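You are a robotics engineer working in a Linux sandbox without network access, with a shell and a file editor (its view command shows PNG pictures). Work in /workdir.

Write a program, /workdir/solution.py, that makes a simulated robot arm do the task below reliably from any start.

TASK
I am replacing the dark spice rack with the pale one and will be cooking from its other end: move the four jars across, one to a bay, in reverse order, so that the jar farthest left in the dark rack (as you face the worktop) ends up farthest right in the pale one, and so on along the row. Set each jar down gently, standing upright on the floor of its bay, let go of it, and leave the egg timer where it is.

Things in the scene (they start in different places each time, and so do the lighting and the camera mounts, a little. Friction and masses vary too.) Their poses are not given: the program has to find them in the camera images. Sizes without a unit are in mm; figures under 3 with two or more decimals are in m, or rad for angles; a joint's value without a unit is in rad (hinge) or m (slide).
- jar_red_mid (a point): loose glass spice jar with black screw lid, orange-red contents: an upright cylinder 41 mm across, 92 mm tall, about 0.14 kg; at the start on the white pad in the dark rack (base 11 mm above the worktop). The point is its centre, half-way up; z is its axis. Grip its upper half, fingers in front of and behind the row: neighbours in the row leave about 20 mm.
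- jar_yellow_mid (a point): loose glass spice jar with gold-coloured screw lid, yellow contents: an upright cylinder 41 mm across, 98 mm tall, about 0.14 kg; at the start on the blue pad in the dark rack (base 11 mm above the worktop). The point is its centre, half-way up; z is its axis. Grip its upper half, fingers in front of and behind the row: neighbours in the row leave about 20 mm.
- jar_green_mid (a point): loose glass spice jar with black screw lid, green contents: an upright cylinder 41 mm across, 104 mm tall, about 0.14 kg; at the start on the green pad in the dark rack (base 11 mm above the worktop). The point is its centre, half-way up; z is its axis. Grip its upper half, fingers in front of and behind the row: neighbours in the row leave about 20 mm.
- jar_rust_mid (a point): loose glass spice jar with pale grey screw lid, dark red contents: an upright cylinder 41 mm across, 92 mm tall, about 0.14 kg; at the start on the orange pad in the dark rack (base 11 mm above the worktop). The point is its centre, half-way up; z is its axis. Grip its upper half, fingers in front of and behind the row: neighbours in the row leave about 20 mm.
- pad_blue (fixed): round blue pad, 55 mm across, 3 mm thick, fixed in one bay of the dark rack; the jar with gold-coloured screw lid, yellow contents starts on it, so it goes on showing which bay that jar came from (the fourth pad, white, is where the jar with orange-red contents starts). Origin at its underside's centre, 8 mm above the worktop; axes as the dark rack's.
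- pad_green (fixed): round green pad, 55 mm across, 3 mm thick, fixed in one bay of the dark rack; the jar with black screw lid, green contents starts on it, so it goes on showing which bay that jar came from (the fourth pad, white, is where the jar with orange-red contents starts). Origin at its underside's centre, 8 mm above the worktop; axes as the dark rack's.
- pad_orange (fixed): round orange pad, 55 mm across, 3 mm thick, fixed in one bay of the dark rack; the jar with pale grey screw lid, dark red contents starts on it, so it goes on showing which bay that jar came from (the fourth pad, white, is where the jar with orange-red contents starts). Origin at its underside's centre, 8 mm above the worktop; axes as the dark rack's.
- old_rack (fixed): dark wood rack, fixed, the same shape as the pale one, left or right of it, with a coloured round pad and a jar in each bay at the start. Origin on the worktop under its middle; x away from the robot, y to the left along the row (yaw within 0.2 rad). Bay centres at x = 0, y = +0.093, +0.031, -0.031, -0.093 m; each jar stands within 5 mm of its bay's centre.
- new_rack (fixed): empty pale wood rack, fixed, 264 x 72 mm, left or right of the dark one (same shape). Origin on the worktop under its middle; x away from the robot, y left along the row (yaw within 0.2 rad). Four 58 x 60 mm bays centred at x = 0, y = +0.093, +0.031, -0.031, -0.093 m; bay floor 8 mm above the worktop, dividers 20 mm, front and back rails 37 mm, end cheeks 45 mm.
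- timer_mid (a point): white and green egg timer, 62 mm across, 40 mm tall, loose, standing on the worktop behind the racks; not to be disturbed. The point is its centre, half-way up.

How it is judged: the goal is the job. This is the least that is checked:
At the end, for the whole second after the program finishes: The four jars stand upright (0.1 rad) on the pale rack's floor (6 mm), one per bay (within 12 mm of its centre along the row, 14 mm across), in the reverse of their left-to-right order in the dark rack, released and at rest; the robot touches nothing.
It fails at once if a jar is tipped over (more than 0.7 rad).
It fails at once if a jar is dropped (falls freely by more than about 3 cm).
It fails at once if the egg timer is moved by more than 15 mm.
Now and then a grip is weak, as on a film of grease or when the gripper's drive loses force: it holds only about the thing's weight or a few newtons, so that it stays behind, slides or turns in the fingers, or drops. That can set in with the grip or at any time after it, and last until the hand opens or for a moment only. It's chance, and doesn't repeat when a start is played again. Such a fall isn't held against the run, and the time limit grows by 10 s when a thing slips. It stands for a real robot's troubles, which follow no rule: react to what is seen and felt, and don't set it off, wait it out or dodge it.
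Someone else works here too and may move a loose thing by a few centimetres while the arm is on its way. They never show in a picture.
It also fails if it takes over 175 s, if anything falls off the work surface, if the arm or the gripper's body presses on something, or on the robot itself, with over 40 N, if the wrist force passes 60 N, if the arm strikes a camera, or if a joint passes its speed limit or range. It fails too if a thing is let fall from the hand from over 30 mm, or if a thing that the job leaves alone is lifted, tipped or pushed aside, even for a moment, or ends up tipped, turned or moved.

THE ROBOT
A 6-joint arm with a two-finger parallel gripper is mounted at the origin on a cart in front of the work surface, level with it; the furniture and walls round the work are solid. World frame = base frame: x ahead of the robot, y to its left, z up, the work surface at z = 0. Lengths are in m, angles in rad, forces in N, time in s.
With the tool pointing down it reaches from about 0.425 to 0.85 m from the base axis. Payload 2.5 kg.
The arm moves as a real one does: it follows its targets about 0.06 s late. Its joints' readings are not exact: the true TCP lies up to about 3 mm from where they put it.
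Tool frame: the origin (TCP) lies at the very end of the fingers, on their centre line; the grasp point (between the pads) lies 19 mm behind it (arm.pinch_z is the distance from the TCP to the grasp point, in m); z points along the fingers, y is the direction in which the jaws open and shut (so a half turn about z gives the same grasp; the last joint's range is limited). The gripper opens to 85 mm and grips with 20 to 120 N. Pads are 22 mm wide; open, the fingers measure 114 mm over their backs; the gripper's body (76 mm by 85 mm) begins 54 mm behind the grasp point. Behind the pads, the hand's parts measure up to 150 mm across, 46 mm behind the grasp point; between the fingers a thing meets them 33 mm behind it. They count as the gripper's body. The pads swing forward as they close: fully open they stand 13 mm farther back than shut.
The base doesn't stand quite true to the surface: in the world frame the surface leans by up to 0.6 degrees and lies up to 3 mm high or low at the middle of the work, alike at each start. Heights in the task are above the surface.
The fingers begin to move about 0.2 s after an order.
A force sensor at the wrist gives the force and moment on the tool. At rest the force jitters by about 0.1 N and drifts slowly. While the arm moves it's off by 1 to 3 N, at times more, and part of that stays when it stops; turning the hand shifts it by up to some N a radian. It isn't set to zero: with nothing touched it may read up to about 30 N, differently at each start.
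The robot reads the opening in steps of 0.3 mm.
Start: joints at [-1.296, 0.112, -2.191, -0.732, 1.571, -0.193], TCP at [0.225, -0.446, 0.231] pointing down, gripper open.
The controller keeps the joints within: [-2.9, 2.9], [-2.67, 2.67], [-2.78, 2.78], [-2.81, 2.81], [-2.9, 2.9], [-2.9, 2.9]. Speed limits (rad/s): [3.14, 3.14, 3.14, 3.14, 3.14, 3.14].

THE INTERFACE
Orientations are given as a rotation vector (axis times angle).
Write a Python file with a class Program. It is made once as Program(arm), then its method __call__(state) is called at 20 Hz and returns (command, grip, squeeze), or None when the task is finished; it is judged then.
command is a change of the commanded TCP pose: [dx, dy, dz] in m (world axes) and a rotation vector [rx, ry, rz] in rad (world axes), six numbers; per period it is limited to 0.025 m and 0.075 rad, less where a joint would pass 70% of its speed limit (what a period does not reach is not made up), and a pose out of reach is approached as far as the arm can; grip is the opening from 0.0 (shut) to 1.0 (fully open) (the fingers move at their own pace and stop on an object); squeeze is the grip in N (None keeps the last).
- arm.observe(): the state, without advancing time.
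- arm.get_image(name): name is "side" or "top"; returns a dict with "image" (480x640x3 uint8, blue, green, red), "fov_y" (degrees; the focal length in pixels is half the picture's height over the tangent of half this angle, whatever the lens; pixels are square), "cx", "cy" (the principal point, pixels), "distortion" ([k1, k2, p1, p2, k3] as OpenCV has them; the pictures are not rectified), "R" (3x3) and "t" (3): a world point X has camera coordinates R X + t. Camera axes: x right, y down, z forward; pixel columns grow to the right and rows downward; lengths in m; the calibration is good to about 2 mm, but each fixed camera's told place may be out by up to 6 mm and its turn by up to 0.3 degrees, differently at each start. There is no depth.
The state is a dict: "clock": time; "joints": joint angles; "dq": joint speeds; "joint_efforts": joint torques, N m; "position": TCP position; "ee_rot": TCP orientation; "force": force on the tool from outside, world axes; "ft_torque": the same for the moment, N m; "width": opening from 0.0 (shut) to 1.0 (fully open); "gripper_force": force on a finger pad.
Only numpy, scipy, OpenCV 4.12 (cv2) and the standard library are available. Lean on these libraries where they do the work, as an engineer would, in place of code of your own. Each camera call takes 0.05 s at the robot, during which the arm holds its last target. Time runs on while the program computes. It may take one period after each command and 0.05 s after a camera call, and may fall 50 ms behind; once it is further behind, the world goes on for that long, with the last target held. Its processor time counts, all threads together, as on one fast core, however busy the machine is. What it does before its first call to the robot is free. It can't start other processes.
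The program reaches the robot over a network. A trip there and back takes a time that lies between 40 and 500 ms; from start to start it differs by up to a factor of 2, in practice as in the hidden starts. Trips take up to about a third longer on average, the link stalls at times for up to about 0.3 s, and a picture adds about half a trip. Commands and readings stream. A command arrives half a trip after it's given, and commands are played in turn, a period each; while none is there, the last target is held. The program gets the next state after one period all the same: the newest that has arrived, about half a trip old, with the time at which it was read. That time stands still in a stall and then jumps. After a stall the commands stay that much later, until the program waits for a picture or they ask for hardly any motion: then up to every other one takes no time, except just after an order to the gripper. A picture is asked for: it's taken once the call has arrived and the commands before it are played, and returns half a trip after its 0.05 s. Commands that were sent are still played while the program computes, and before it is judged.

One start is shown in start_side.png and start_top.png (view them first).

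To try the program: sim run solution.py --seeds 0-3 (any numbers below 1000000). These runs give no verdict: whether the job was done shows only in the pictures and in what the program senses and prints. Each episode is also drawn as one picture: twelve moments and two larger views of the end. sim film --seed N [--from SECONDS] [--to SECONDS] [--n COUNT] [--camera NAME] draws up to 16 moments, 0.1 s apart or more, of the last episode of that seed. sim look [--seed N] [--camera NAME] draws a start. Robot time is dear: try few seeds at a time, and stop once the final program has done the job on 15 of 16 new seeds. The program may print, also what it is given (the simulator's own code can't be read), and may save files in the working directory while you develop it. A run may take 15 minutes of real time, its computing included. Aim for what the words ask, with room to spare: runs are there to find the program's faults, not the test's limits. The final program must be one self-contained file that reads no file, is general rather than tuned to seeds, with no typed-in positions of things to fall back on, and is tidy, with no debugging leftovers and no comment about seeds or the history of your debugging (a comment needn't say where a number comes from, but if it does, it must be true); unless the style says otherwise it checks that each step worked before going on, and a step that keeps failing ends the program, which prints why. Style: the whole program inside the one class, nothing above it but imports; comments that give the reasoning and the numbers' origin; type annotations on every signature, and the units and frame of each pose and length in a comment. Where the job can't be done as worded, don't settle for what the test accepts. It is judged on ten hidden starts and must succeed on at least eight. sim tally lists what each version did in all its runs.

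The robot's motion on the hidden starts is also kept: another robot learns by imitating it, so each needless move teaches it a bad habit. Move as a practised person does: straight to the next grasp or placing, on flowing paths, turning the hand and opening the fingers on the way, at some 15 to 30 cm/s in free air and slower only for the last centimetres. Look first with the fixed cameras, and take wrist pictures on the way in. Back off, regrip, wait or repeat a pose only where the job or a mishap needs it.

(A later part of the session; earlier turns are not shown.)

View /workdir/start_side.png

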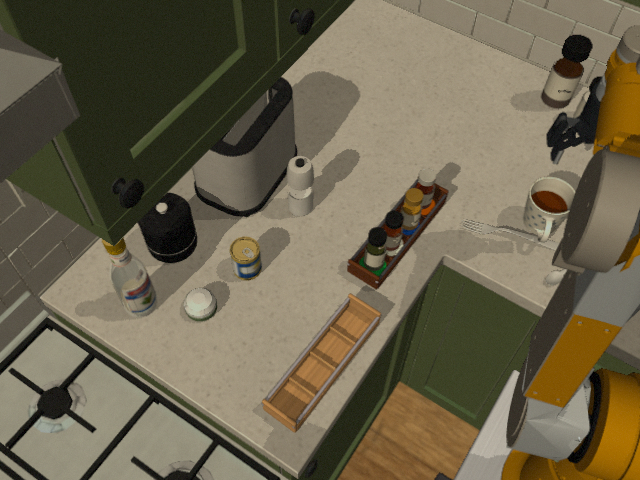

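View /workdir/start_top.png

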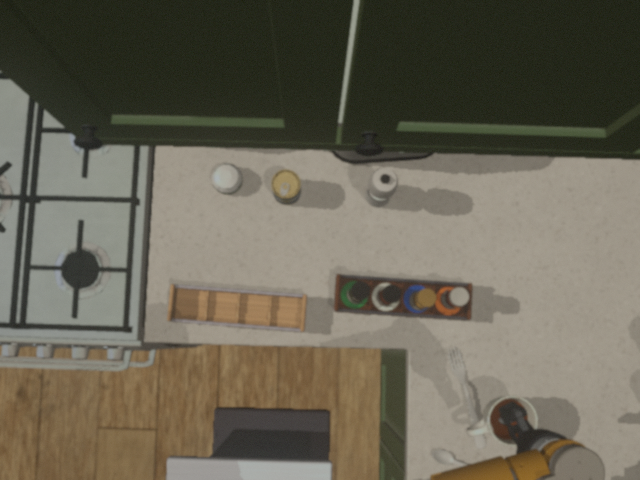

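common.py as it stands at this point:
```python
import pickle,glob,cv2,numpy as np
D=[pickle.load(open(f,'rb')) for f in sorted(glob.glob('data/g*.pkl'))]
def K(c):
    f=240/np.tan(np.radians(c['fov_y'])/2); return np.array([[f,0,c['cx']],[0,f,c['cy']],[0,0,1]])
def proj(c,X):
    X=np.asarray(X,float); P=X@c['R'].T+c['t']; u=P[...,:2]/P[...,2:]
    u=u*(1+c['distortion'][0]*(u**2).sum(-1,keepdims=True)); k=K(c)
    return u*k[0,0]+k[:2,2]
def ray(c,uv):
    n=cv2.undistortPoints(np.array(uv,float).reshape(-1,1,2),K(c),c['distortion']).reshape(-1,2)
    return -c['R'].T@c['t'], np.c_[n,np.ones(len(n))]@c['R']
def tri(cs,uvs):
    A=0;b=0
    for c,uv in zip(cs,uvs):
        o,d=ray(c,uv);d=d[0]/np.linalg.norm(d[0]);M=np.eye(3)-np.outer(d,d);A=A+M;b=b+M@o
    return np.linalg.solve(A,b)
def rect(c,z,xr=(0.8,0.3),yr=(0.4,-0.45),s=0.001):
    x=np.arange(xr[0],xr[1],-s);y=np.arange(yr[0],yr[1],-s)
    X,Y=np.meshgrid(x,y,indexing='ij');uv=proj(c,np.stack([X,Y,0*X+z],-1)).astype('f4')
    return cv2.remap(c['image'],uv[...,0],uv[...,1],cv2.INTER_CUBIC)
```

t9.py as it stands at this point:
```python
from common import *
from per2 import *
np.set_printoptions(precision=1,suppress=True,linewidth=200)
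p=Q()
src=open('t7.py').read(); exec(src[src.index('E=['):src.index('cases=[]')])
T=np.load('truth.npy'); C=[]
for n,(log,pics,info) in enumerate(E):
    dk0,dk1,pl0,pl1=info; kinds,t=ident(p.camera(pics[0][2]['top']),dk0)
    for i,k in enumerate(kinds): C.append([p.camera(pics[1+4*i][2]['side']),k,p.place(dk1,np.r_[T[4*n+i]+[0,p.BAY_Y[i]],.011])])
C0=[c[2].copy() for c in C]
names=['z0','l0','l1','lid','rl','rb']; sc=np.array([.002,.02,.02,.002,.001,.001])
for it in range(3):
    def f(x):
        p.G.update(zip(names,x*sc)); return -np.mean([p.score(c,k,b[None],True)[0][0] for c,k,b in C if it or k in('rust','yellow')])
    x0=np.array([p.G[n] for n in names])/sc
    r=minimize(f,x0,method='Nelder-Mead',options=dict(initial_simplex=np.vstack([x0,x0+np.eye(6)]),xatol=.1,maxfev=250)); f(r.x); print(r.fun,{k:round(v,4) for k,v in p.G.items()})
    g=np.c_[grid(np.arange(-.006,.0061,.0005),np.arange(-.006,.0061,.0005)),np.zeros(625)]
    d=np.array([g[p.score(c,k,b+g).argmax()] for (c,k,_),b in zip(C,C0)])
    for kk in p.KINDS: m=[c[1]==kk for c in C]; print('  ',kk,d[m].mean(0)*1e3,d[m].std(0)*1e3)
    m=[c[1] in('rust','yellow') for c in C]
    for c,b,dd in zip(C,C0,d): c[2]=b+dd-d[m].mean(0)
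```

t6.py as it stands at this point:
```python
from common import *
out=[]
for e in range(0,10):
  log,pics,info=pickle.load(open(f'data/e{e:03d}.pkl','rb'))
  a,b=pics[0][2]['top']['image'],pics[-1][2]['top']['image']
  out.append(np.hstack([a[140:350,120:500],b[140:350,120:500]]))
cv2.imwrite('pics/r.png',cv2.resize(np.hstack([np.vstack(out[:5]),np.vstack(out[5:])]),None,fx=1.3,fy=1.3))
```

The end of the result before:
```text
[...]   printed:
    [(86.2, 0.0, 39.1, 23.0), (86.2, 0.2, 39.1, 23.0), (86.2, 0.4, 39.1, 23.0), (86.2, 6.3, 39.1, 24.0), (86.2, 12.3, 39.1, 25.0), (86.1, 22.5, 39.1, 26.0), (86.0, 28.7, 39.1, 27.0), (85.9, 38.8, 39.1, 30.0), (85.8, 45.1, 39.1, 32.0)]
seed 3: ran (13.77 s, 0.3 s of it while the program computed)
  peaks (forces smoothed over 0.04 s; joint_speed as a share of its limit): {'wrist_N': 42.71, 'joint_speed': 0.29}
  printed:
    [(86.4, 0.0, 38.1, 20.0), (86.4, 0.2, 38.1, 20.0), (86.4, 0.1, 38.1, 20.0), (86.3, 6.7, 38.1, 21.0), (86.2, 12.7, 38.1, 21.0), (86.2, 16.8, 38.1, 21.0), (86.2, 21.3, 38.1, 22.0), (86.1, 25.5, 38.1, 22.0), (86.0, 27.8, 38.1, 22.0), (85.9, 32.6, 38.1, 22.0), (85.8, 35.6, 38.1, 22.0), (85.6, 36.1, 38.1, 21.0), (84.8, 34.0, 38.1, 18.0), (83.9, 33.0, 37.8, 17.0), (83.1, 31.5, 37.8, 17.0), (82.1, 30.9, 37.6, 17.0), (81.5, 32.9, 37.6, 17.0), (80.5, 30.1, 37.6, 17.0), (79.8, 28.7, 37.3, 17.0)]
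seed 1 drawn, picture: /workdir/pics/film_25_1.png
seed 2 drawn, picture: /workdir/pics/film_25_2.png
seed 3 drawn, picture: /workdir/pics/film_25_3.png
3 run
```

```bash
cd /workdir; cat > solution.py <<'E'
from __future__ import annotations

from types import SimpleNamespace
from typing import Any, Callable, Generator

import cv2
import numpy as np
from scipy.optimize import linear_sum_assignment, minimize
from scipy.sparse.csgraph import dijkstra
from scipy.spatial.distance import cdist
from scipy.spatial.transform import Rotation


class Program:
    """Moves four spice jars from the dark rack to the pale one, in reverse order.

    Both cameras locate the racks once. The jars then go from left to right, which keeps each
    one, and the bay it goes to, in plain sight of the side camera. That camera looks at each jar
    before it is gripped (it may have been moved) and before it is set down (it may have slid).

    Lengths are in m, angles in rad, forces in N, times in s. Three frames are used:
      rack frame: origin under a rack's middle, x across the row, y along it, z up;
      seen frame: the world as one camera (the side one, unless another is passed) tells it,
                  z being the height above the worktop;
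      arm frame:  the world as the arm's readings tell it, some mm from the seen frame.
    A rack pose is (x, y, yaw), seen frame. A hand pose is (x, y, z, yaw) of the TCP, arm frame,
    pointing down; at yaw 0 the jaws close along x. A jar's place is its base's centre, seen frame.
    """

    class Mishap(Exception):
        """A step did not work; the text says why."""

    # The racks, from the task text (m, rack frame).
    BAY_Y = np.array([0.093, 0.031, -0.031, -0.093])
    RACK_HALF = np.array([0.036, 0.132])
    BAY_PLAY = np.array([0.0095, 0.0085])  # a 41 mm jar in a 60 x 58 mm bay, to either side
    BAY_FLOOR = 0.008
    PAD_TOP = 0.011
    PAD_RADIUS = 0.0275
    # (part, centre, half size) of the floor, dividers, cheeks, rails and the lips under the rails
    # (m, rack frame). The cheeks' thickness and the lips are estimated from pictures.
    RACK_BOXES = (
        [(0, (0, 0, 0.004), (0.036, 0.124, 0.004))]
        + [(1, (0, y, 0.014), (0.030, 0.002, 0.006)) for y in (-0.062, 0, 0.062)]
        + [(2, (0, y, 0.0225), (0.036, 0.004, 0.0225)) for y in (-0.128, 0.128)]
        + [(3, (x, 0, 0.034), (0.003, 0.122, 0.003)) for x in (-0.033, 0.033)]
        + [(4, (x, 0, 0.012), (0.003, 0.122, 0.004)) for x in (-0.033, 0.033)])

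    # The jars: height (m, task text) and typical BGR, as pictured, of pad, lid, contents and foot.
    JAR_RADIUS = 0.0205
    JAR_KINDS = {
        "red": (0.092, (190, 190, 190), (22, 22, 22), (18, 45, 105), (50, 58, 88)),
        "yellow": (0.098, (160, 80, 30), (30, 75, 100), (25, 88, 120), (45, 78, 95)),
        "green": (0.104, (60, 150, 40), (22, 22, 22), (25, 55, 50), (45, 55, 52)),
        "rust": (0.092, (30, 110, 210), (90, 102, 108), (22, 36, 80), (42, 46, 66))}
    LABEL_BGR = (82, 97, 104)
    # Log BGR to (brightness, warmth, greenness). Brightness is played down, as shadows change it.
    COLOUR_AXES = np.array([[0.1, 0.1, 0.1], [-0.7, 0.0, 0.7], [-0.4, 0.8, -0.4]])
    GOOD_MATCH = 0.6  # a jar in plain sight scores about 0.7 to 1.1

    # Heights and clearances (m).
    GRIP_DEPTH = 0.043  # TCP below the lid's top: deep, but 9 mm short of the palm (19 + 33 mm)
    TRAVEL_Z = 0.135  # TCP of the empty hand: 20 mm over the tallest jar
    HOVER = 0.012  # TCP over the lid for the look before gripping
    CARRY_Z = 0.080  # jar's base: one that has slid to the fingertips still clears the 37 mm rails
    # Jar's base for the look before setting down: just above the rails, and so low that from here
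    # on a slipping jar reaches the floor before it leaves the fingers.
    CHECK_Z = 0.044
    PASSING = 0.066  # between the axes of a carried and a standing jar: a 25 mm gap
    NEAR_REACH = 0.44  # from the base axis: the arm reaches no closer than about 0.425
    FAR_X = 0.60  # arm frame: farther out, the wrist would come near the wall cupboards
    LEAN = -0.0062  # the worktop's dz/dy in the arm frame, measured by touch; alike at each start

    # Motion and feel.
    PERIOD = 0.05
    FREE_SPEED, CARRY_SPEED, UPRIGHT_SPEED, CREEP_SPEED = 0.27, 0.22, 0.15, 0.013  # m/s
    TURN_SPEED = 1.0  # rad/s; the limit is 0.075 rad a period
    LAG = 0.8  # s until a command is felt over a slow link: a 0.5 s trip and a 0.3 s stall
    SQUEEZE = 20.0  # N, the least there is, and ample for a 1.4 N jar
    HELD_WIDTH = (0.036, 0.043)  # m of opening; a gripped jar reads 39 mm
    OPENING = 0.085  # m, fully open
    # Pressing on a jar was measured to build up about 6 N per mm, and the grip need not give way
    # before the wrist's 60 N. Commands that lead the felt position by at most this stay under 40 N.
    LEASH = 0.0065  # m
    ATTEMPTS = 4

    def __init__(self, arm: Any) -> None:
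        self.arm = arm
        self.state = arm.observe()
        jaws = Rotation.from_rotvec(self.state["ee_rot"]).apply([0, -1, 0])
        self.pose = np.r_[self.state["position"], np.arctan2(jaws[1], jaws[0])]  # commanded hand pose
        self.grip = 1.0
        self.holding = False
        self.free_force = self.state["force"]  # N, world axes: the reading with nothing touched
        self.dark = self.pale = SimpleNamespace()
        self.jars: list[SimpleNamespace] = []
        self.commands = self.job()

    def __call__(self, state: dict) -> tuple[np.ndarray, float, float] | None:
        self.state = state
        try:
            return next(self.commands, None)
        except self.Mishap as why:
            print(f"Stopped: {why}.")
            return None

    # ---------------------------------------------------------------- the job

    def job(self) -> Generator:
        """Yields the whole task's commands, one a period."""
        self.survey()
        for jar in self.jars:
            yield from self.transfer(jar, last=jar is self.jars[-1])
        print("Done. The pale rack, left to right:", ", ".join(j.name for j in self.jars[::-1]))

    def transfer(self, jar: SimpleNamespace, last: bool) -> Generator:
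        """Brings one jar to its bay, taking up the work again after a mishap."""
        for attempt in range(self.ATTEMPTS):
            try:
                if attempt and not self.holding:
                    yield from self.search(jar)
                    if self.is_home(jar):
                        return
                if not self.holding:
                    yield from self.pick(jar)
                as_expected = yield from self.put(jar)
                if last or not as_expected:
                    yield from self.rise()
                    self.spot(jar, 0.05)
                    if not self.is_home(jar):
                        raise self.Mishap("it does not stand in its bay")
                return
            except self.Mishap as why:
                print(f"The {jar.name} jar, attempt {attempt + 1}: {why}.")
                yield from self.rise()
        raise self.Mishap(f"the {jar.name} jar is not in its bay after {self.ATTEMPTS} attempts")

    def pick(self, jar: SimpleNamespace) -> Generator:
        """Goes to the jar, looks where exactly it stands, and grips it."""
        yaw = self.grip_yaw(jar)
        yield from self.travel(self.hand_at(jar, jar.place, yaw) + [0, 0, self.GRIP_DEPTH + self.HOVER, 0])
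        expected = jar.place
        self.spot(jar, 0.05)
        if np.linalg.norm(jar.place - expected) > 0.02:  # too far to make up on the way down
            raise self.Mishap("it has been moved")
        grasp = self.hand_at(jar, jar.place, yaw)
        path = self.path([(grasp + [0, 0, self.GRIP_DEPTH / 2, 0], self.UPRIGHT_SPEED),
                          (grasp, self.UPRIGHT_SPEED)])
        # The fingers need 0.5 s to reach the jar, so their order goes out 0.3 s before arriving.
        yield from self.move(path[:-6])
        self.grip = 0.0
        yield from self.move(path[-6:])
        if not (yield from self.wait(0.5 + self.LAG, self.has_grip)):
            raise self.Mishap("the fingers got no firm grip")
        self.holding = True

    def put(self, jar: SimpleNamespace) -> Generator[tuple, None, bool]:
        """Carries the held jar to its bay and lets go. True if it touched down where it should."""
        yaw = self.pale.pose[2]
        route = self.route(jar, self.from_hand(jar)[:2], jar.home[:2])
        spots = np.array([self.hand_at(jar, np.r_[xy, self.CARRY_Z], yaw)[:3] for xy in route])
        spots[0, :2] = self.pose[:2]
        check = self.hand_at(jar, np.r_[jar.home[:2], self.CHECK_Z], yaw)
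        yield from self.move(self.path(
            self.sweep(spots, yaw, self.CARRY_SPEED) + [(check, self.UPRIGHT_SPEED)]))

        error, most_slide = self.inspect(jar)
        # The camera's error across the row holds for both racks. Along the row it includes where
        # the jars sit between the pads, so it concerns only the setting down.
        self.pale.offset -= error
        self.dark.offset[0] -= error[0]
        as_expected = yield from self.set_down(self.hand_at(jar, jar.home, yaw), most_slide)
        self.holding, self.grip, jar.place = False, 1.0, jar.home
        yield from self.wait(0.3)  # the fingers start after 0.2 s and are then clear within 0.1 s
        return as_expected

    def set_down(self, seat: np.ndarray, most_slide: float) -> Generator[tuple, None, bool]:
        """Lowers the jar until the floor is felt. True if that is at the expected height.

        seat: the hand pose at which the jar stands in its bay if it has not slid (arm frame).
        most_slide: how much lower than that it may hang in the fingers (m).
        """
        slow_z = seat[2] + max(most_slide, 0.004)
        press = 0.0012  # m past the expected touch: some 7 N, light but well above the sensor's noise

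        def touched_early() -> bool:
            return self.load()[2] > 8.0 and self.state["position"][2] > seat[2] + 0.004

        def on_leash(pose: np.ndarray) -> bool:  # pose: hand pose, arm frame
            return pose[2] > min(self.state["position"][2], slow_z) - self.LEASH

        # Line up with the bay before the jar's base passes the rails.
        lined_up = np.r_[seat[:2], max(self.pose[2] - 0.004, min(slow_z, self.pose[2])), seat[3]]
        legs = [(lined_up, 0.05), (np.r_[seat[:2], min(slow_z, lined_up[2]), seat[3]], 0.09)]
        # A weak grip lets the jar ride up unfelt; 5 mm past the seat it is on the floor anyway.
        while press < 0.006:
            path = self.path(legs + [(seat - [0, 0, press, 0], self.CREEP_SPEED)])
            legs = []
            if (yield from self.follow(path, touched_early, on_leash)):
                yield from self.wait(self.LAG, lambda: self.load()[2] > 15.0)
                if touched_early():  # still there, so it was no jolt: ease off to a light touch
                    eased = np.r_[seat[:2], self.state["position"][2] - 0.002, seat[3]]
                    yield from self.follow(self.path([(eased, 0.05)]))
                    return False
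            elif (yield from self.wait(self.LAG, lambda: self.load()[2] > 2.5)):
                return press < 0.004
            else:
                press += 0.002
        return False

    def search(self, jar: SimpleNamespace) -> Generator:
        """Finds a lost jar anywhere about the racks, taking the arm out of the picture if need be."""
        try:
            self.spot(jar, np.inf)
        except self.Mishap:
            # Beyond the right-hand rack, the arm hides neither rack from the side camera.
            right = min(self.dark.pose, self.pale.pose, key=lambda pose: pose[1])
            yield from self.travel(np.array([right[0], right[1] - 0.2, self.TRAVEL_Z, right[2]]))
            self.spot(jar, np.inf)

    def is_home(self, jar: SimpleNamespace) -> bool:
        """Whether the jar was last seen standing in its own bay (12 mm is the task's tolerance)."""
        return bool(np.abs(self.to_rack(self.pale.pose, jar.place)
                           - self.to_rack(self.pale.pose, jar.home)).max() < 0.012)

    def has_grip(self) -> bool:
        """Whether the fingers press firmly on something as wide as a jar."""
        width = self.state["width"] * self.OPENING
        return (self.HELD_WIDTH[0] < width < self.HELD_WIDTH[1]
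                and self.state["gripper_force"] > self.SQUEEZE / 2)

    def load(self) -> np.ndarray:
        """The contact force on the hand (N, world axes)."""
        return self.state["force"] - self.free_force

    # ---------------------------------------------------------------- planning

    def to_arm(self, point: np.ndarray) -> np.ndarray:
        """What to add to a point (m, seen frame) to have it in the arm frame."""
        right, left = sorted((self.dark, self.pale), key=lambda rack: rack.pose[1])
        share = np.interp(point[1], [right.pose[1] + self.BAY_Y[0], left.pose[1] - self.BAY_Y[0]], [0, 1])
        middle = (right.pose[1] + left.pose[1]) / 2
        return np.r_[right.offset + share * (left.offset - right.offset), self.LEAN * (point[1] - middle)]

    def hand_at(self, jar: SimpleNamespace, place: np.ndarray, yaw: float) -> np.ndarray:
        """The hand pose (arm frame) that holds the jar with its base at place (m, seen frame)."""
        return np.r_[place + self.to_arm(place) + [0, 0, jar.height - self.GRIP_DEPTH], yaw]

    def from_hand(self, jar: SimpleNamespace) -> np.ndarray:
        """Where the held jar's base should be (m, seen frame), going by the commanded pose."""
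        return self.pose[:3] - self.to_arm(self.pose) - [0, 0, jar.height - self.GRIP_DEPTH]

    def others(self, jar: SimpleNamespace) -> np.ndarray:
        """The (x, y) of the other three jars (m, seen frame)."""
        return np.array([other.place[:2] for other in self.jars if other is not jar])

    def grip_yaw(self, jar: SimpleNamespace) -> float:
        """The hand's yaw (rad, arm frame) for gripping the jar where it stands."""
        row = min(self.dark.pose, self.pale.pose, key=lambda pose: abs(pose[1] - jar.place[1]))[2]
        if jar.place[2] > 0:
            return row  # in a bay: fingers in front of and behind the row
        # On the worktop, fingers along the row keep clear of both the rack and the things behind.
        # The open fingers take up 114 x about 40 mm; a neighbour must stay outside that.
        room = np.array([0.057, 0.020]) + self.JAR_RADIUS + 0.004
        for yaw in row + np.radians([90, 45, -45, 0]):
            near = self.to_rack(np.r_[jar.place[:2], yaw], np.c_[self.others(jar), np.zeros(3)])
            if (np.abs(near[:, :2]) > room).any(axis=1).all():
                return yaw
        raise self.Mishap("there is no room for the fingers round it")

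    def route(self, jar: SimpleNamespace, start: np.ndarray, goal: np.ndarray) -> np.ndarray:
        """The shortest way from start to goal (x, y in m, seen frame) behind the standing jars.

        Going round them is about as short as going over them, and keeps glass from above glass.
        """
        others = self.others(jar)
        angles = np.radians(np.arange(-75, 76, 25))
        ring = (self.PASSING + 0.004) * np.c_[np.cos(angles), np.sin(angles)]
        corners = (others[:, None] + ring).reshape(-1, 2)
        nodes = np.vstack([start, goal, corners[cdist(corners, others).min(axis=1) > self.PASSING]])
        lengths = cdist(nodes, nodes)
        edges = nodes[:, None, None] + np.linspace(0, 1, 60)[:, None] * (nodes - nodes[:, None])[:, :, None]
        for other in others:
            # A neighbour in the row is closer than PASSING already; just don't close in on it.
            gaps = np.linalg.norm(edges - other, axis=-1)
            needed = np.minimum(self.PASSING, np.minimum(gaps[..., 0], gaps[..., -1]) - 0.002)
            lengths[gaps.min(axis=-1) < needed] = np.inf
        total, towards_goal = dijkstra(np.maximum(lengths, 1e-6), indices=1, return_predecessors=True)
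        if not np.isfinite(total[0]):
            raise self.Mishap("there is no way round the other jars")
        way = [0]
        while way[-1] != 1:
            way.append(towards_goal[way[-1]])
        return nodes[way]

    def sweep(self, spots: np.ndarray, yaw: float, speed: float) -> list[tuple[np.ndarray, float]]:
        """Legs straight up to spots[0], then through spots (m, arm frame), turning evenly to yaw."""
        gone = np.r_[0, np.cumsum(np.linalg.norm(np.diff(spots, axis=0), axis=1) + 1e-9)]
        poses = np.c_[spots, self.pose[3] + (yaw - self.pose[3]) * gone / gone[-1]]
        return [(poses[0], self.UPRIGHT_SPEED)] + [(pose, speed) for pose in poses[1:]]

    def path(self, legs: list[tuple[np.ndarray, float]]) -> np.ndarray:
        """One hand pose per period along legs of (hand pose in the arm frame, speed in m/s).

        Smoothing over 0.4 s rounds the corners and eases the start and the stop.
        """
        poses = np.array([self.pose] + [pose for pose, _ in legs])
        steps = np.diff(poses, axis=0)
        spans = np.maximum(np.linalg.norm(steps[:, :3], axis=1) / [speed for _, speed in legs],
                           np.abs(steps[:, 3]) / self.TURN_SPEED)
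        knots = np.r_[0, np.cumsum(spans + 1e-9)]
        window = np.hanning(9)[1:-1]
        times = self.PERIOD * np.arange(2 - len(window), np.ceil(knots[-1] / self.PERIOD) + len(window))
        return np.column_stack([np.convolve(np.interp(times, knots, axis), window / window.sum(), "valid")
                                for axis in poses.T])

    # ---------------------------------------------------------------- motion

    def travel(self, goal: np.ndarray) -> Generator:
        """Takes the empty hand up, over the jars and down to goal (hand pose, arm frame)."""
        start = self.pose.copy()
        spots = np.linspace(np.r_[start[:2], max(start[2], self.TRAVEL_Z)],
                            np.r_[goal[:2], self.TRAVEL_Z], 12)
        radii = np.linalg.norm(spots[:, :2], axis=1)  # bow out where the line passes near the base
        spots[:, :2] *= np.maximum(1, min(self.NEAR_REACH, radii[0], radii[-1]) / radii)[:, None]

        def let_go(pose: np.ndarray) -> bool:  # pose: hand pose, arm frame
            # Go no farther than straight up until the fingers are felt to have opened.
            return (self.state["width"] * self.OPENING > self.HELD_WIDTH[1]
                    or np.linalg.norm(pose[:2] - start[:2]) < 0.005)

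        legs = self.sweep(spots, goal[3], self.FREE_SPEED) + [(goal, self.UPRIGHT_SPEED)]
        yield from self.move(self.path(legs), let_go)

    def rise(self) -> Generator:
        """Takes the hand straight up out of the jars, open unless it still holds one."""
        if not self.holding and self.grip < 1.0:
            self.grip = 1.0
            yield from self.wait(0.3)
        if self.pose[2] < self.TRAVEL_Z - self.HOVER:
            top = np.r_[self.pose[:2], self.TRAVEL_Z, self.pose[3]]
            yield from self.follow(self.path([(top, self.UPRIGHT_SPEED)]))

    def move(self, path: np.ndarray, ready: Callable[[np.ndarray], bool] | None = None) -> Generator:
        """Follows a path (hand poses, arm frame) on which nothing should be touched."""
        # 25 N lies well above the sensor's errors in motion and a set-down's light press.
        if (yield from self.follow(path, lambda: np.linalg.norm(self.load()) > 25.0, ready)):
            raise self.Mishap("the hand bumped into something")

    def follow(self, path: np.ndarray, stop: Callable[[], bool] | None = None,
               ready: Callable[[np.ndarray], bool] | None = None) -> Generator[tuple, None, bool]:
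        """Commands each hand pose (arm frame) once ready() allows it. True if stop() cut it short."""
        def stopped() -> bool:
            return stop is not None and stop()

        for pose in path:
            if ready and not (yield from self.wait(2 * self.LAG, lambda: stopped() or ready(pose))):
                raise self.Mishap("the arm or the fingers do not follow their orders")
            if stopped():
                return True
            yield self.command(pose)
        return False

    def wait(self, seconds: float, until: Callable[[], bool] | None = None) -> Generator[tuple, None, bool]:
        """Holds still for at most the given time. True as soon as until() is."""
        for _ in range(round(seconds / self.PERIOD)):
            if until and until():
                return True
            yield self.command(self.pose)
        return False

    def command(self, pose: np.ndarray) -> tuple[np.ndarray, float, float]:
        """The command that leads to a hand pose (arm frame), unless the held jar has got away."""
        if self.holding and self.state["width"] * self.OPENING < self.HELD_WIDTH[0]:
            self.holding = False
            raise self.Mishap("it slipped out of the fingers")
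        change = pose - self.pose
        self.pose = pose.copy()
        return np.r_[change[:3], 0.0, 0.0, change[3]], self.grip, self.SQUEEZE

    # ---------------------------------------------------------------- pictures

    def look(self, name: str) -> SimpleNamespace:
        """Takes a picture. The hand is then at rest and free, so the force is zeroed as well."""
        shot = self.arm.get_image(name)
        self.state = self.arm.observe()
        self.free_force = self.state["force"]
        image = cv2.GaussianBlur(shot["image"].astype(np.float32), (0, 0), 0.7)
        focal = image.shape[0] / 2 / np.tan(np.radians(shot["fov_y"]) / 2)
        return SimpleNamespace(
            pixels=self.tone(image), turn=shot["R"], eye=-shot["R"].T @ shot["t"],  # eye: m, seen frame
            focal=focal, centre=np.array([shot["cx"], shot["cy"]]), distortion=shot["distortion"])

    def tone(self, bgr: Any) -> np.ndarray:
        """BGR values as (brightness, warmth, greenness). The added 25 tames the noise in the dark."""
        return np.log(np.asarray(bgr, np.float32) + 25) @ self.COLOUR_AXES.T.astype(np.float32)

    @staticmethod
    def sample(view: SimpleNamespace, points: np.ndarray) -> np.ndarray:
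        """The tones pictured at points (m, seen frame).

        The projection is written out as cv2.projectPoints, which also makes a Jacobian, is too
        slow for this many points.
        """
        x, y, depth = np.moveaxis(((points - view.eye) @ view.turn.T).astype(np.float32), -1, 0)
        x, y = x / depth, y / depth
        k1, k2, p1, p2, k3 = map(float, view.distortion)
        r2 = x * x + y * y
        gain = 1 + r2 * (k1 + r2 * (k2 + r2 * k3)) + 2 * (p1 * y + p2 * x)
        columns = (x * gain + p2 * r2) * float(view.focal) + float(view.centre[0])
        rows = (y * gain + p1 * r2) * float(view.focal) + float(view.centre[1])
        return cv2.remap(view.pixels, np.atleast_2d(columns), np.atleast_2d(rows), cv2.INTER_LINEAR,
                         borderMode=cv2.BORDER_REPLICATE).reshape(points.shape)

    @staticmethod
    def from_rack(pose: np.ndarray, points: np.ndarray) -> np.ndarray:
        """Points (m) from the frame of a rack at pose to the seen frame."""
        return points @ Rotation.from_euler("z", pose[2]).as_matrix().T + [pose[0], pose[1], 0]

    @staticmethod
    def to_rack(pose: np.ndarray, points: np.ndarray) -> np.ndarray:
        """Points (m) from the seen frame to the frame of a rack at pose."""
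        return (points - [pose[0], pose[1], 0]) @ Rotation.from_euler("z", pose[2]).as_matrix()

    @staticmethod
    def grid(xs: np.ndarray, ys: np.ndarray, z: float) -> np.ndarray:
        """All points (x, y, z), in the unit and frame of the arguments; shape (xs, ys, 3)."""
        return np.stack(np.broadcast_arrays(xs[:, None], ys[None], z), axis=-1)

    # ---------------------------------------------------------------- finding the racks

    def survey(self) -> None:
        """Locates both racks in both cameras and tells the jars apart by their pads."""
        for _ in range(self.ATTEMPTS):
            top, side = self.look("top"), self.look("side")
            # All of the arm's reach along the worktop's front, with a rack's size to spare.
            area = self.grid(np.arange(0.33, 0.70, 0.002), np.arange(-0.55, 0.45, 0.002), 0.025)
            tones = self.sample(top, area)
            dark, dark_contrast = self.rough_rack(-tones[..., 0], area)
            pale, pale_contrast = self.rough_rack(tones[..., 1], area, dark[1])
            dark, pale = self.fit_rack(top, dark, True), self.fit_rack(top, pale, False)
            # The cameras disagree by up to 2 cm, so the side one gets a rough search of its own.
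            area = area[:, np.abs(area[0, :, 1] - pale[1]) < 0.2]
            area = area[np.abs(area[:, 0, 0] - pale[0]) < 0.115]
            pale_side = self.fit_rack(side, self.rough_rack(self.sample(side, area)[..., 1], area)[0], False)
            dark_side = self.fit_rack(side, dark + pale_side - pale, True)
            # Racks stand out by 0.15 or more. The cameras' errors (6 mm, 0.3 degrees) differ little
            # from rack to rack, so a larger difference means that a fit went astray.
            disagreement = np.abs(dark - dark_side - pale + pale_side)
            if min(dark_contrast, pale_contrast) > 0.07 and (disagreement < [0.008, 0.010, 0.03]).all():
                break
        else:
            raise self.Mishap("the two cameras do not agree on where the racks are")

        # The cameras err independently, so the truth lies between them; along the row it is
        # likely nearer the top camera's word, as the side one looks that way at a slant.
        # offset: (x, y) in m from the seen frame to the arm frame at that rack.
        self.dark, self.pale = (
            SimpleNamespace(pose=seen, floor=floor, offset=(above - seen)[:2] * [0.5, 0.65])
            for seen, above, floor in ((dark_side, dark, self.PAD_TOP), (pale_side, pale, self.BAY_FLOOR)))

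        # A jar hides part of its pad's rim, so the best-matching quarter of the rim decides.
        angles = np.linspace(0, 2 * np.pi, 40)
        rim = 0.024 * np.c_[np.cos(angles), np.sin(angles), np.zeros(40)]
        pads = self.tone([kind[1] for kind in self.JAR_KINDS.values()])
        rims = [self.sample(top, self.from_rack(dark, rim + [0, y, self.PAD_TOP])) for y in self.BAY_Y]
        kinds = linear_sum_assignment([np.percentile(cdist(seen, pads), 25, axis=0) for seen in rims])[1]
        for y, kind in zip(self.BAY_Y, kinds):
            jar = self.jar_model(list(self.JAR_KINDS)[kind])
            jar.place = self.from_rack(dark_side, np.array([0, y, self.PAD_TOP]))
            jar.home = self.from_rack(pale_side, np.array([0, -y, self.BAY_FLOOR]))
            self.jars.append(jar)

    def rough_rack(self, trait: np.ndarray, area: np.ndarray,
                   taken_y: float = np.inf) -> tuple[np.ndarray, float]:
        """The rack pose where a rack's outline most exceeds its surround in trait, and by how much.

        trait: one value for each point of area, a 2 mm grid (m, seen frame).
        taken_y: y (m, seen frame) of a rack that has been found already.
        """
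        patch = self.grid(np.arange(-40, 41) * 0.002, np.arange(-82, 83) * 0.002, 0.0)
        centres = area[40:-40, 82:-82]
        best, contrast = np.zeros(3), -np.inf
        for yaw in np.arange(-0.24, 0.25, 0.03):  # the task gives the yaw as within 0.2 rad
            outside = (np.abs(self.to_rack(np.array([0, 0, yaw]), patch)[..., :2]) - self.RACK_HALF).max(-1)
            inner, ring = outside < 0, (outside > 0) & (outside < 0.016)
            kernel = (inner / inner.sum() - ring / ring.sum()).astype(np.float32)
            scores = cv2.matchTemplate(np.ascontiguousarray(trait), kernel, cv2.TM_CCORR)
            scores[np.abs(centres[..., 1] - taken_y) < 0.24] = -np.inf
            _, score, _, (column, row) = cv2.minMaxLoc(scores)
            if score > contrast:
                best, contrast = np.r_[centres[row, column, :2], yaw], score
        return best, contrast

    def fit_rack(self, view: SimpleNamespace, pose: np.ndarray, filled: bool) -> np.ndarray:
        """Refines a rack pose until each face of the model is as even in colour as it can be."""
        # Scattered rays, so that the pixel grid favours no pose (m, rack frame).
        aims = np.random.default_rng(0).uniform([-0.052, -0.152, 0.02], [0.052, 0.152, 0.02], (7000, 3))
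        scale = np.array([1, 1, 10])  # 10 mrad of yaw move a rack's ends by about 1 mm
        for _ in range(2):  # which faces are in sight depends a little on the pose
            points, faces = self.cast(self.to_rack(pose, view.eye), aims, filled)
            counts = np.maximum(np.bincount(faces), 1)

            def unevenness(change: np.ndarray) -> float:  # change: of the rack pose, over scale
                tones = self.sample(view, self.from_rack(pose + change * scale, points))
                means = np.column_stack([np.bincount(faces, tone) / counts for tone in tones.T])
                return np.sqrt(((tones - means[faces]) ** 2).sum(axis=1) + 0.05 ** 2).mean()

            options = {"initial_simplex": 0.002 * np.eye(4, 3, -1), "xatol": 0.0002, "fatol": np.inf}
            pose = pose + scale * minimize(unevenness, np.zeros(3), method="Nelder-Mead", options=options).x
        return pose

    def cast(self, eye: np.ndarray, aims: np.ndarray, filled: bool) -> tuple[np.ndarray, np.ndarray]:
        """Where rays from eye through aims meet the rack or worktop (all m, rack frame), and on what.

        Returns the points and a number for each one's face. A filled rack has pads, and jars, whose
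        exact places are unknown: rays that meet one are left out.
        """
        rays = aims - eye
        reach, faces = -eye[2] / rays[:, 2], np.zeros(len(rays), int)
        for part, centre, half in self.RACK_BOXES:
            middle, spread = (centre - eye) / rays, half / np.abs(rays)
            entry = (middle - spread).max(axis=1)
            hit = (entry < (middle + spread).min(axis=1)) & (entry < reach)
            reach[hit] = entry[hit]
            # The rails are round, so their sides and top are one face.
            faces[hit] = 1 + 3 * part + (part != 3) * (middle - spread)[hit].argmax(axis=1)
        points = eye + reach[:, None] * rays
        clear = np.ones(len(rays), bool)
        if filled:
            bays = np.c_[np.zeros(4), self.BAY_Y]
            for z in np.linspace(self.PAD_TOP, 0.11, 12):  # up to the lids
                gaps = cdist((eye + (z - eye[2]) / rays[:, 2:] * rays)[:, :2], bays)
                under = points[:, 2] < z
                clear &= ~(under & (gaps.min(axis=1) < self.JAR_RADIUS))
                if z == self.PAD_TOP:
                    pad = under & (gaps.min(axis=1) < self.PAD_RADIUS)
                    faces[pad] = faces.max() + 1 + gaps[pad].argmin(axis=1)
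        return points[clear], faces[clear]

    # ---------------------------------------------------------------- finding the jars

    def jar_model(self, name: str) -> SimpleNamespace:
        """A jar's record, with the edges and coloured bands that the side camera sees of it.

        Points are in m from the base's centre, x towards the camera, z up. The bands' radii and
        heights were fitted to pictures, in which a jar looks slimmer than its 41 mm.
        """
        height = self.JAR_KINDS[name][0]
        lid, contents, foot, label = self.tone(self.JAR_KINDS[name][2:] + (self.LABEL_BGR,))
        body_r, neck_r, lid_r = 0.018, 0.015, 0.0167
        foot_z, label_z, neck_z, lid_z = 0.004, 0.165 * height, 0.60 * height, height - 0.015

        def arc(degrees: np.ndarray) -> np.ndarray:  # level unit vectors
            return np.c_[np.cos(np.radians(degrees)), np.sin(np.radians(degrees)), np.zeros(len(degrees))]

        # An edge: point, outward direction, and the change of tone across it. That is left at zero
        # on the silhouette, where the background is unknown and any change will do.
        front, unknown = arc(np.linspace(-66, 66, 12)), np.zeros(3)
        edges = [(radius * out + [0, 0, z], out, change / max(np.linalg.norm(change), 1e-9))
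                 for outs, radius, z, change in (
                     (front, body_r, foot_z, unknown), (front, body_r, label_z, foot - label),
                     (front, body_r, neck_z, label - contents), (front, lid_r, lid_z, contents - lid),
                     (-front, lid_r, height, unknown))
                 for out in outs]
        edges += [((body_r if z < neck_z else lid_r) * out + [0, 0, z], out, unknown)
                  for out in arc(np.array([-90, 90])) for z in np.linspace(0.1, 1, 12) * height]
        bands = [(radius * out + [0, 0, z], tone)
                 for heights, radius, tone in (
                     ([(foot_z + label_z) / 2], body_r, foot),
                     (np.linspace(label_z + 0.004, neck_z - 0.004, 4), body_r, label),
                     (np.linspace(neck_z + 0.008, lid_z - 0.006, 3), neck_r, contents),
                     ([height - 0.005], lid_r, lid), ([height], lid_r / 2, lid))
                 for z in heights for out in arc(np.linspace(-50, 50, 7))]
        return SimpleNamespace(name=name, height=height, edges=np.array(edges), bands=np.array(bands))

    def likeness(self, view: SimpleNamespace, jar: SimpleNamespace, places: np.ndarray) -> np.ndarray:
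        """How well the picture shows the jar upright at each of places (m, seen frame)."""
        towards = (view.eye - places) * [1, 1, 0]
        towards /= np.linalg.norm(towards, axis=1, keepdims=True)
        up = np.broadcast_to([0.0, 0.0, 1.0], towards.shape)
        frames = np.stack([towards, np.cross(up, towards), up], axis=1)

        def tones(points: np.ndarray) -> np.ndarray:  # points: m, in the model's frame
            return self.sample(view, places[:, None] + points @ frames)

        # Each edge counts for at most 1, so that no single strong one outweighs the rest.
        points, outs, changes = jar.edges.transpose(1, 0, 2)
        steps = tones(points + 0.0015 * outs) - tones(points - 0.0015 * outs)  # about a pixel each way
        steps = np.where(changes.any(axis=1), (steps * changes).sum(-1), np.linalg.norm(steps, axis=-1))
        edges = (steps / (np.abs(steps) + 0.12)).mean(axis=1)
        # Correlating the bands' tones makes them indifferent to glare and to the light's colour.
        seen, known = tones(jar.bands[:, 0]), jar.bands[:, 1] - jar.bands[:, 1].mean(axis=0)
        seen -= seen.mean(axis=1, keepdims=True)
        power = ((seen ** 2).sum(axis=(1, 2)) + len(known) * 0.02 ** 2) * (known ** 2).sum()
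        return edges + 0.5 * (seen * known).sum(axis=(1, 2)) / np.sqrt(power)

    def best_match(self, view: SimpleNamespace, jar: SimpleNamespace,
                   places: np.ndarray) -> tuple[np.ndarray, float]:
        """The jar's likeliest place near a 3 mm grid of places (m, seen frame), and its likeness."""
        fine = np.linspace(-0.003, 0.003, 11)
        places = places[self.likeness(view, jar, places).argmax()] + self.grid(fine, fine, 0.0).reshape(-1, 3)
        scores = self.likeness(view, jar, places)
        return places[scores.argmax()], scores.max()

    def spot(self, jar: SimpleNamespace, radius: float) -> None:
        """Looks for the jar standing within radius (m) of its last place, and updates that."""
        middles = np.array([self.dark.pose[:2], self.pale.pose[:2]])
        low = np.maximum(jar.place[:2] - radius, middles.min(axis=0) - [0.07, 0.2])
        high = np.minimum(jar.place[:2] + radius, [self.FAR_X, middles[:, 1].max() + 0.2])
        places = self.grid(np.arange(low[0], high[0], 0.003), np.arange(low[1], high[1], 0.003), 0.0)
        places = places.reshape(-1, 3)
        # One camera gives no depth, but a jar can only stand in a bay or clear of the racks.
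        slack = 0.003
        free = cdist(places[:, :2], self.others(jar)).min(axis=1) > 2 * self.JAR_RADIUS - slack
        for rack in (self.dark, self.pale):
            local = self.to_rack(rack.pose, places)[:, :2]
            off_centre = np.abs(local[:, None] - np.c_[np.zeros(4), self.BAY_Y])
            in_bay = (off_centre < self.BAY_PLAY + slack).all(axis=2).any(axis=1)
            free &= in_bay | (np.abs(local) > self.RACK_HALF + self.JAR_RADIUS - slack).any(axis=1)
            places[in_bay, 2] = rack.floor
        place, score = self.best_match(self.look("side"), jar, places[free])
        if score < self.GOOD_MATCH:
            raise self.Mishap("it is not to be seen standing upright")
        jar.place = place

    def inspect(self, jar: SimpleNamespace) -> tuple[np.ndarray, float]:
        """Looks at the held jar over its bay.

        Returns how far it is from where the arm believes it (x, y in m, seen frame), and how far
        at most it has slid down in the fingers (m).
        """
        view, expected = self.look("side"), self.from_hand(jar)
        # A jar that hangs lower looks nearer to the camera, by this much per m of slide.
        nearer = (view.eye - expected)[:2] / (view.eye - expected)[2]
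        drop = self.CHECK_Z - self.BAY_FLOOR
        low, high = np.minimum(0, nearer * drop) - 0.015, np.maximum(0, nearer * drop) + 0.015
        shifts = self.grid(np.arange(low[0], high[0], 0.003), np.arange(low[1], high[1], 0.003), 0.0)
        place, score = self.best_match(view, jar, expected + shifts.reshape(-1, 3))
        if score < self.GOOD_MATCH:
            return np.zeros(2), drop  # felt but not seen: feel the whole way down
        # Along the row the camera's error is the same as at the grip, to within about doubt, and
        # cancels. What is left of the shift in that direction must be slide.
        shift, doubt = (place - expected)[:2], 0.0025
        along = np.array([-np.sin(self.pale.pose[2]), np.cos(self.pale.pose[2])])
        least, most = np.clip((shift @ along + np.array([-doubt, doubt])) / (nearer @ along), 0, drop)
        return shift - least * nearer, most
E
cat > t10.py <<'E'
from common import *
from solution import Program
import time
np.set_printoptions(precision=1,suppress=True,linewidth=200)
class A:
    def __init__(s,st,im): s.st=st; s.im=im
    def observe(s): return s.st
    def get_image(s,n): return s.im[n]
for d in D:
    p=Program(A(d['s'],d)); t=time.process_time(); p.survey()
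    print(round(time.process_time()-t,2),p.pose,p.dark.pose*1e3,p.pale.pose*1e3,p.dark.offset/[.5,.65]*1e3,p.pale.offset/[.5,.65]*1e3,[j.name for j in p.jars])
E=[pickle.load(open(f'data/e{e:03d}.pkl','rb')) for e in range(2,10)]
for log,pics,info in E:
    a=A(pics[0][3],pics[0][2]); p=Program(a); p.survey(); bm=p.best_match; last=[]
    def rec(v,j,pl):
        r=bm(v,j,pl); last[:]=[v,pl,r]; return r
    p.best_match=rec
    for i,j in enumerate(p.jars):
        for k,ref in((0,j.place.copy()),(3,j.home)):
            a.im=pics[1+4*i+k][2]; j.place=ref; t=time.process_time(); p.spot(j,.05); t1=time.process_time(); near=j.place
            p.spot(j,np.inf); t2=time.process_time(); v,pl,r=last
            f=bm(v,j,pl[np.linalg.norm(pl-near,axis=1)>.045])
            print('  ',j.name[:3],(near-ref)[:2]*1e3,'ok' if np.linalg.norm(near-j.place)<.003 else 'BAD',round(r[1],2),'false',round(f[1],2),f[0]*1e3 if f[1]>.55 else '',end='')
        j.place=j.home; print('',round(t1-t,3),round(t2-t1,2))
E
python3 t10.py
```

```text
0.38 [ 0.2 -0.4  0.2  0.5] [ 466.4   47.8 -191.9] [ 476.1 -257.1   93. ] [ 9.6 -7. ] [ 8.1 -7.3] ['red', 'green', 'yellow', 'rust']
0.37 [ 0.2 -0.4  0.2  0.5] [ 454.1 -291.6  178.1] [464.9  66.  -37. ] [-2.6 11.1] [-3.5  9. ] ['yellow', 'red', 'rust', 'green']
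0.36 [ 0.2 -0.4  0.2  0.5] [ 459.6   51.5 -163.2] [ 477.9 -265.1 -174.7] [-1.3 -8.5] [-2.7 -9. ] ['green', 'red', 'rust', 'yellow']
0.36 [ 0.2 -0.4  0.2  0.5] [ 446.2 -294.2   31.8] [ 446.1   36.6 -134.4] [-0.8  0.6] [-1.7 -1.9] ['red', 'rust', 'yellow', 'green']
0.37 [ 0.2 -0.4  0.2  0.5] [ 484.9   52.1 -160.4] [ 470.  -289.9 -125.2] [-2.4 -0.8] [-5.5  1.1] ['rust', 'green', 'yellow', 'red']
0.36 [ 0.2 -0.4  0.2  0.5] [ 443.  -290.6  -79.9] [ 480.5   63.4 -179.6] [-1.3  1.5] [-0.2 -2.4] ['green', 'rust', 'yellow', 'red']
0.36 [ 0.2 -0.4  0.2  0.5] [469.8  47.6 -51.9] [ 492.5 -277.2  -67.4] [-3.1 -6.4] [-2.1 -3.7] ['red', 'yellow', 'rust', 'green']
0.35 [ 0.2 -0.4  0.2  0.5] [ 455.4 -263.2 -103.5] [471.4  69.2 132.1] [ 2.2 -2.4] [ 2.  -4.1] ['yellow', 'rust', 'red', 'green']
0.37 [ 0.2 -0.4  0.2  0.5] [ 474.  -253.   119.1] [481.5  51.3 172.2] [ 8.4 -8.2] [ 9.5 -7. ] ['red', 'green', 'rust', 'yellow']
0.34 [ 0.2 -0.4  0.2  0.5] [455.   60.4 116.3] [ 483.  -302.6  -50. ] [1.1 6.7] [ 0.4 10.1] ['red', 'yellow', 'green', 'rust']
0.33 [ 0.2 -0.4  0.2  0.5] [ 485.4   48.1 -137.5] [ 465.3 -293.4  140.4] [ 2.7 -7.9] [ 0.8 -5.8] ['rust', 'yellow', 'red', 'green']
0.36 [ 0.2 -0.4  0.2  0.5] [ 453.6   51.1 -183.9] [ 457.4 -267.1 -141.3] [-15.2  -2.6] [-17.3   1.7] ['rust', 'red', 'green', 'yellow']
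   red [-0.2  5.2] ok 0.98 false 0.56 [ 561.5 -431.2    0. ]   red [5.8 6.4] ok 1.06 false 0.57 [ 510.5 -174.4    0. ] 0.01 0.22
   rus [ 2.2 -0.8] ok 1.02 false 0.77 [ 430.1 -215.2   11. ]   rus [5.2 2.2] ok 0.95 false 0.51  0.012 0.25
   yel [-0.8 -2. ] ok 0.92 false 0.7 [ 430.1 -211.6   11. ]   yel [4.6 1.6] ok 0.91 false 0.78 [ 435.5 -322.    11. ] 0.011 0.24
   gre [-2.6  1.6] ok 0.96 false 0.55    gre [4.6 7. ] ok 0.8 false 0.57 [524.3  64.4   0. ] 0.011 0.22
   rus [-0.8 -2.6] ok 0.94 false 0.52    rus [-3.2 -2.6] ok 0.89 false 0.43  0.011 0.21
   gre [-1.4  5.2] ok 0.84 false 0.56 [492.4 141.3  11. ]   gre [-2.   5.2] ok 0.77 false 0.51  0.007 0.18
   yel [0.4 1.6] ok 0.99 false 0.59 [ 521.8 -134.7    0. ]   yel [-1.4  2.8] ok 0.93 false 0.61 [486.4   9.9  11. ] 0.007 0.21
   red [0.4 5.2] ok 0.95 false 0.55    red [-0.8  5.2] ok 0.89 false 0.53  0.007 0.17
   gre [-2.6 -0.8] ok 1.03 false 0.54    gre [ 2.2 -1.4] ok 0.91 false 0.54  0.008 0.24
   rus [-3.2  2.8] ok 1.08 false 0.56 [ 462.4 -197.8   11. ]   rus [4.  3.4] ok 1.0 false 0.56 [ 463.6 -196.6   11. ] 0.009 0.22
   yel [ 2.2 -5. ] ok 1.06 false 0.67 [ 405.4 -472.6    0. ]   yel [ 2.2 -2. ] ok 0.8 false 0.75 [ 431.2 -317.2   11. ] 0.009 0.25
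   red [-2.  4.] ok 1.08 false 0.58 [ 451. -316.   11.]   red [3.4 5.2] ok 1.01 false 0.62 [562.6  87.8   0. ] 0.008 0.24
   gre [ 0.4 -0.8] ok 0.95 false 0.54    gre [ 5.8 -3.2] ok 0.9 false 0.43  0.008 0.21
   red [-0.2  2.2] ok 1.05 false 0.6 [500.6 -84.7   0. ]   red [ 7.  -0.2] ok 1.02 false 0.52  0.008 0.21
   rus [ 3.4 -0.2] ok 1.09 false 0.49    rus [ 6.4 -2. ] ok 0.99 false 0.51  0.009 0.2
   yel [-2.   5.2] ok 1.09 false 0.65 [ 480.2 -171.1    8. ]   yel [7.6 4. ] ok 0.96 false 0.65 [ 408.8 -205.3    0. ] 0.008 0.19
   red [-3.8  4.6] ok 1.06 false 0.6 [519.8 -32.    0. ]   red [2.8 1. ] ok 1.08 false 0.41  0.008 0.19
   yel [ 0.4 -0.8] ok 1.05 false 0.69 [564.2 -26.6   0. ]   yel [ 2.8 -2.6] ok 0.97 false 0.7 [483.8  69.4  11. ] 0.006 0.16
   rus [ 3.4 -0.8] ok 1.1 false 0.47    rus [ 2.8 -2.6] ok 1.01 false 0.49  0.008 0.18
   gre [-0.8  1. ] ok 1.04 false 0.55    gre [ 3.4 -0.2] ok 0.91 false 0.51  0.008 0.18
   yel [ 0.4 -2. ] ok 0.87 false 0.56 [ 398.6 -252.6    0. ]   yel [ 4.  -1.4] ok 0.91 false 0.59 [ 516.2 -114.6    0. ] 0.007 0.2
   rus [ 3.4 -3.8] ok 0.83 false 0.52    rus [ 2.8 -2. ] ok 0.94 false 0.55 [ 476.6 -170.4   11. ] 0.008 0.21
   red [1. 4.] ok 0.82 false 0.55    red [2.8 5.8] ok 1.03 false 0.6 [538.4  30.6   0. ] 0.009 0.21
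   gre [ 2.2 -3.2] ok 0.69 false 0.56 [ 449.6 -217.2   11. ]   gre [ 3.4 -0.2] ok 0.83 false 0.61 [521.6 110.4   0. ] 0.008 0.21
   red [-0.8  0.4] ok 0.96 false 0.56 [518.8  43.4   0. ]   red [ 0.4 -4.4] ok 0.92 false 0.46  0.008 0.22
   yel [ 1.  -1.4] ok 0.96 false 0.6 [524.8 -24.4   0. ]   yel [ 0.4 -5. ] ok 0.87 false 0.66 [ 409.  -423.4    0. ] 0.009 0.23
   gre [-4.4 -0.8] ok 0.82 false 0.49    gre [ 0.4 -2.6] ok 0.75 false 0.48  0.006 0.2
   rus [ 4.  -3.2] ok 0.87 false 0.48    rus [ 1.  -4.4] ok 0.83 false 0.49  0.01 0.22
   red [4.  1.6] ok 0.88 false 0.52    red [5.8 2.8] ok 0.93 false 0.54  0.009 0.14
   gre [-1.4 -3.2] ok 0.81 false 0.47    gre [ 5.8 -2.6] ok 0.71 false 0.48  0.01 0.15
   rus [-2.6 -2. ] ok 0.97 false 0.71 [ 458. -237.   11.]   rus [ 6.4 -0.2] ok 0.87 false 0.53  0.011 0.16
   yel [-0.8  2.8] ok 0.92 false 0.66 [ 462.8 -237.    11. ]   yel [5.2 4. ] ok 0.87 false 0.67 [ 492.2 -334.2   11. ] 0.01 0.16
```

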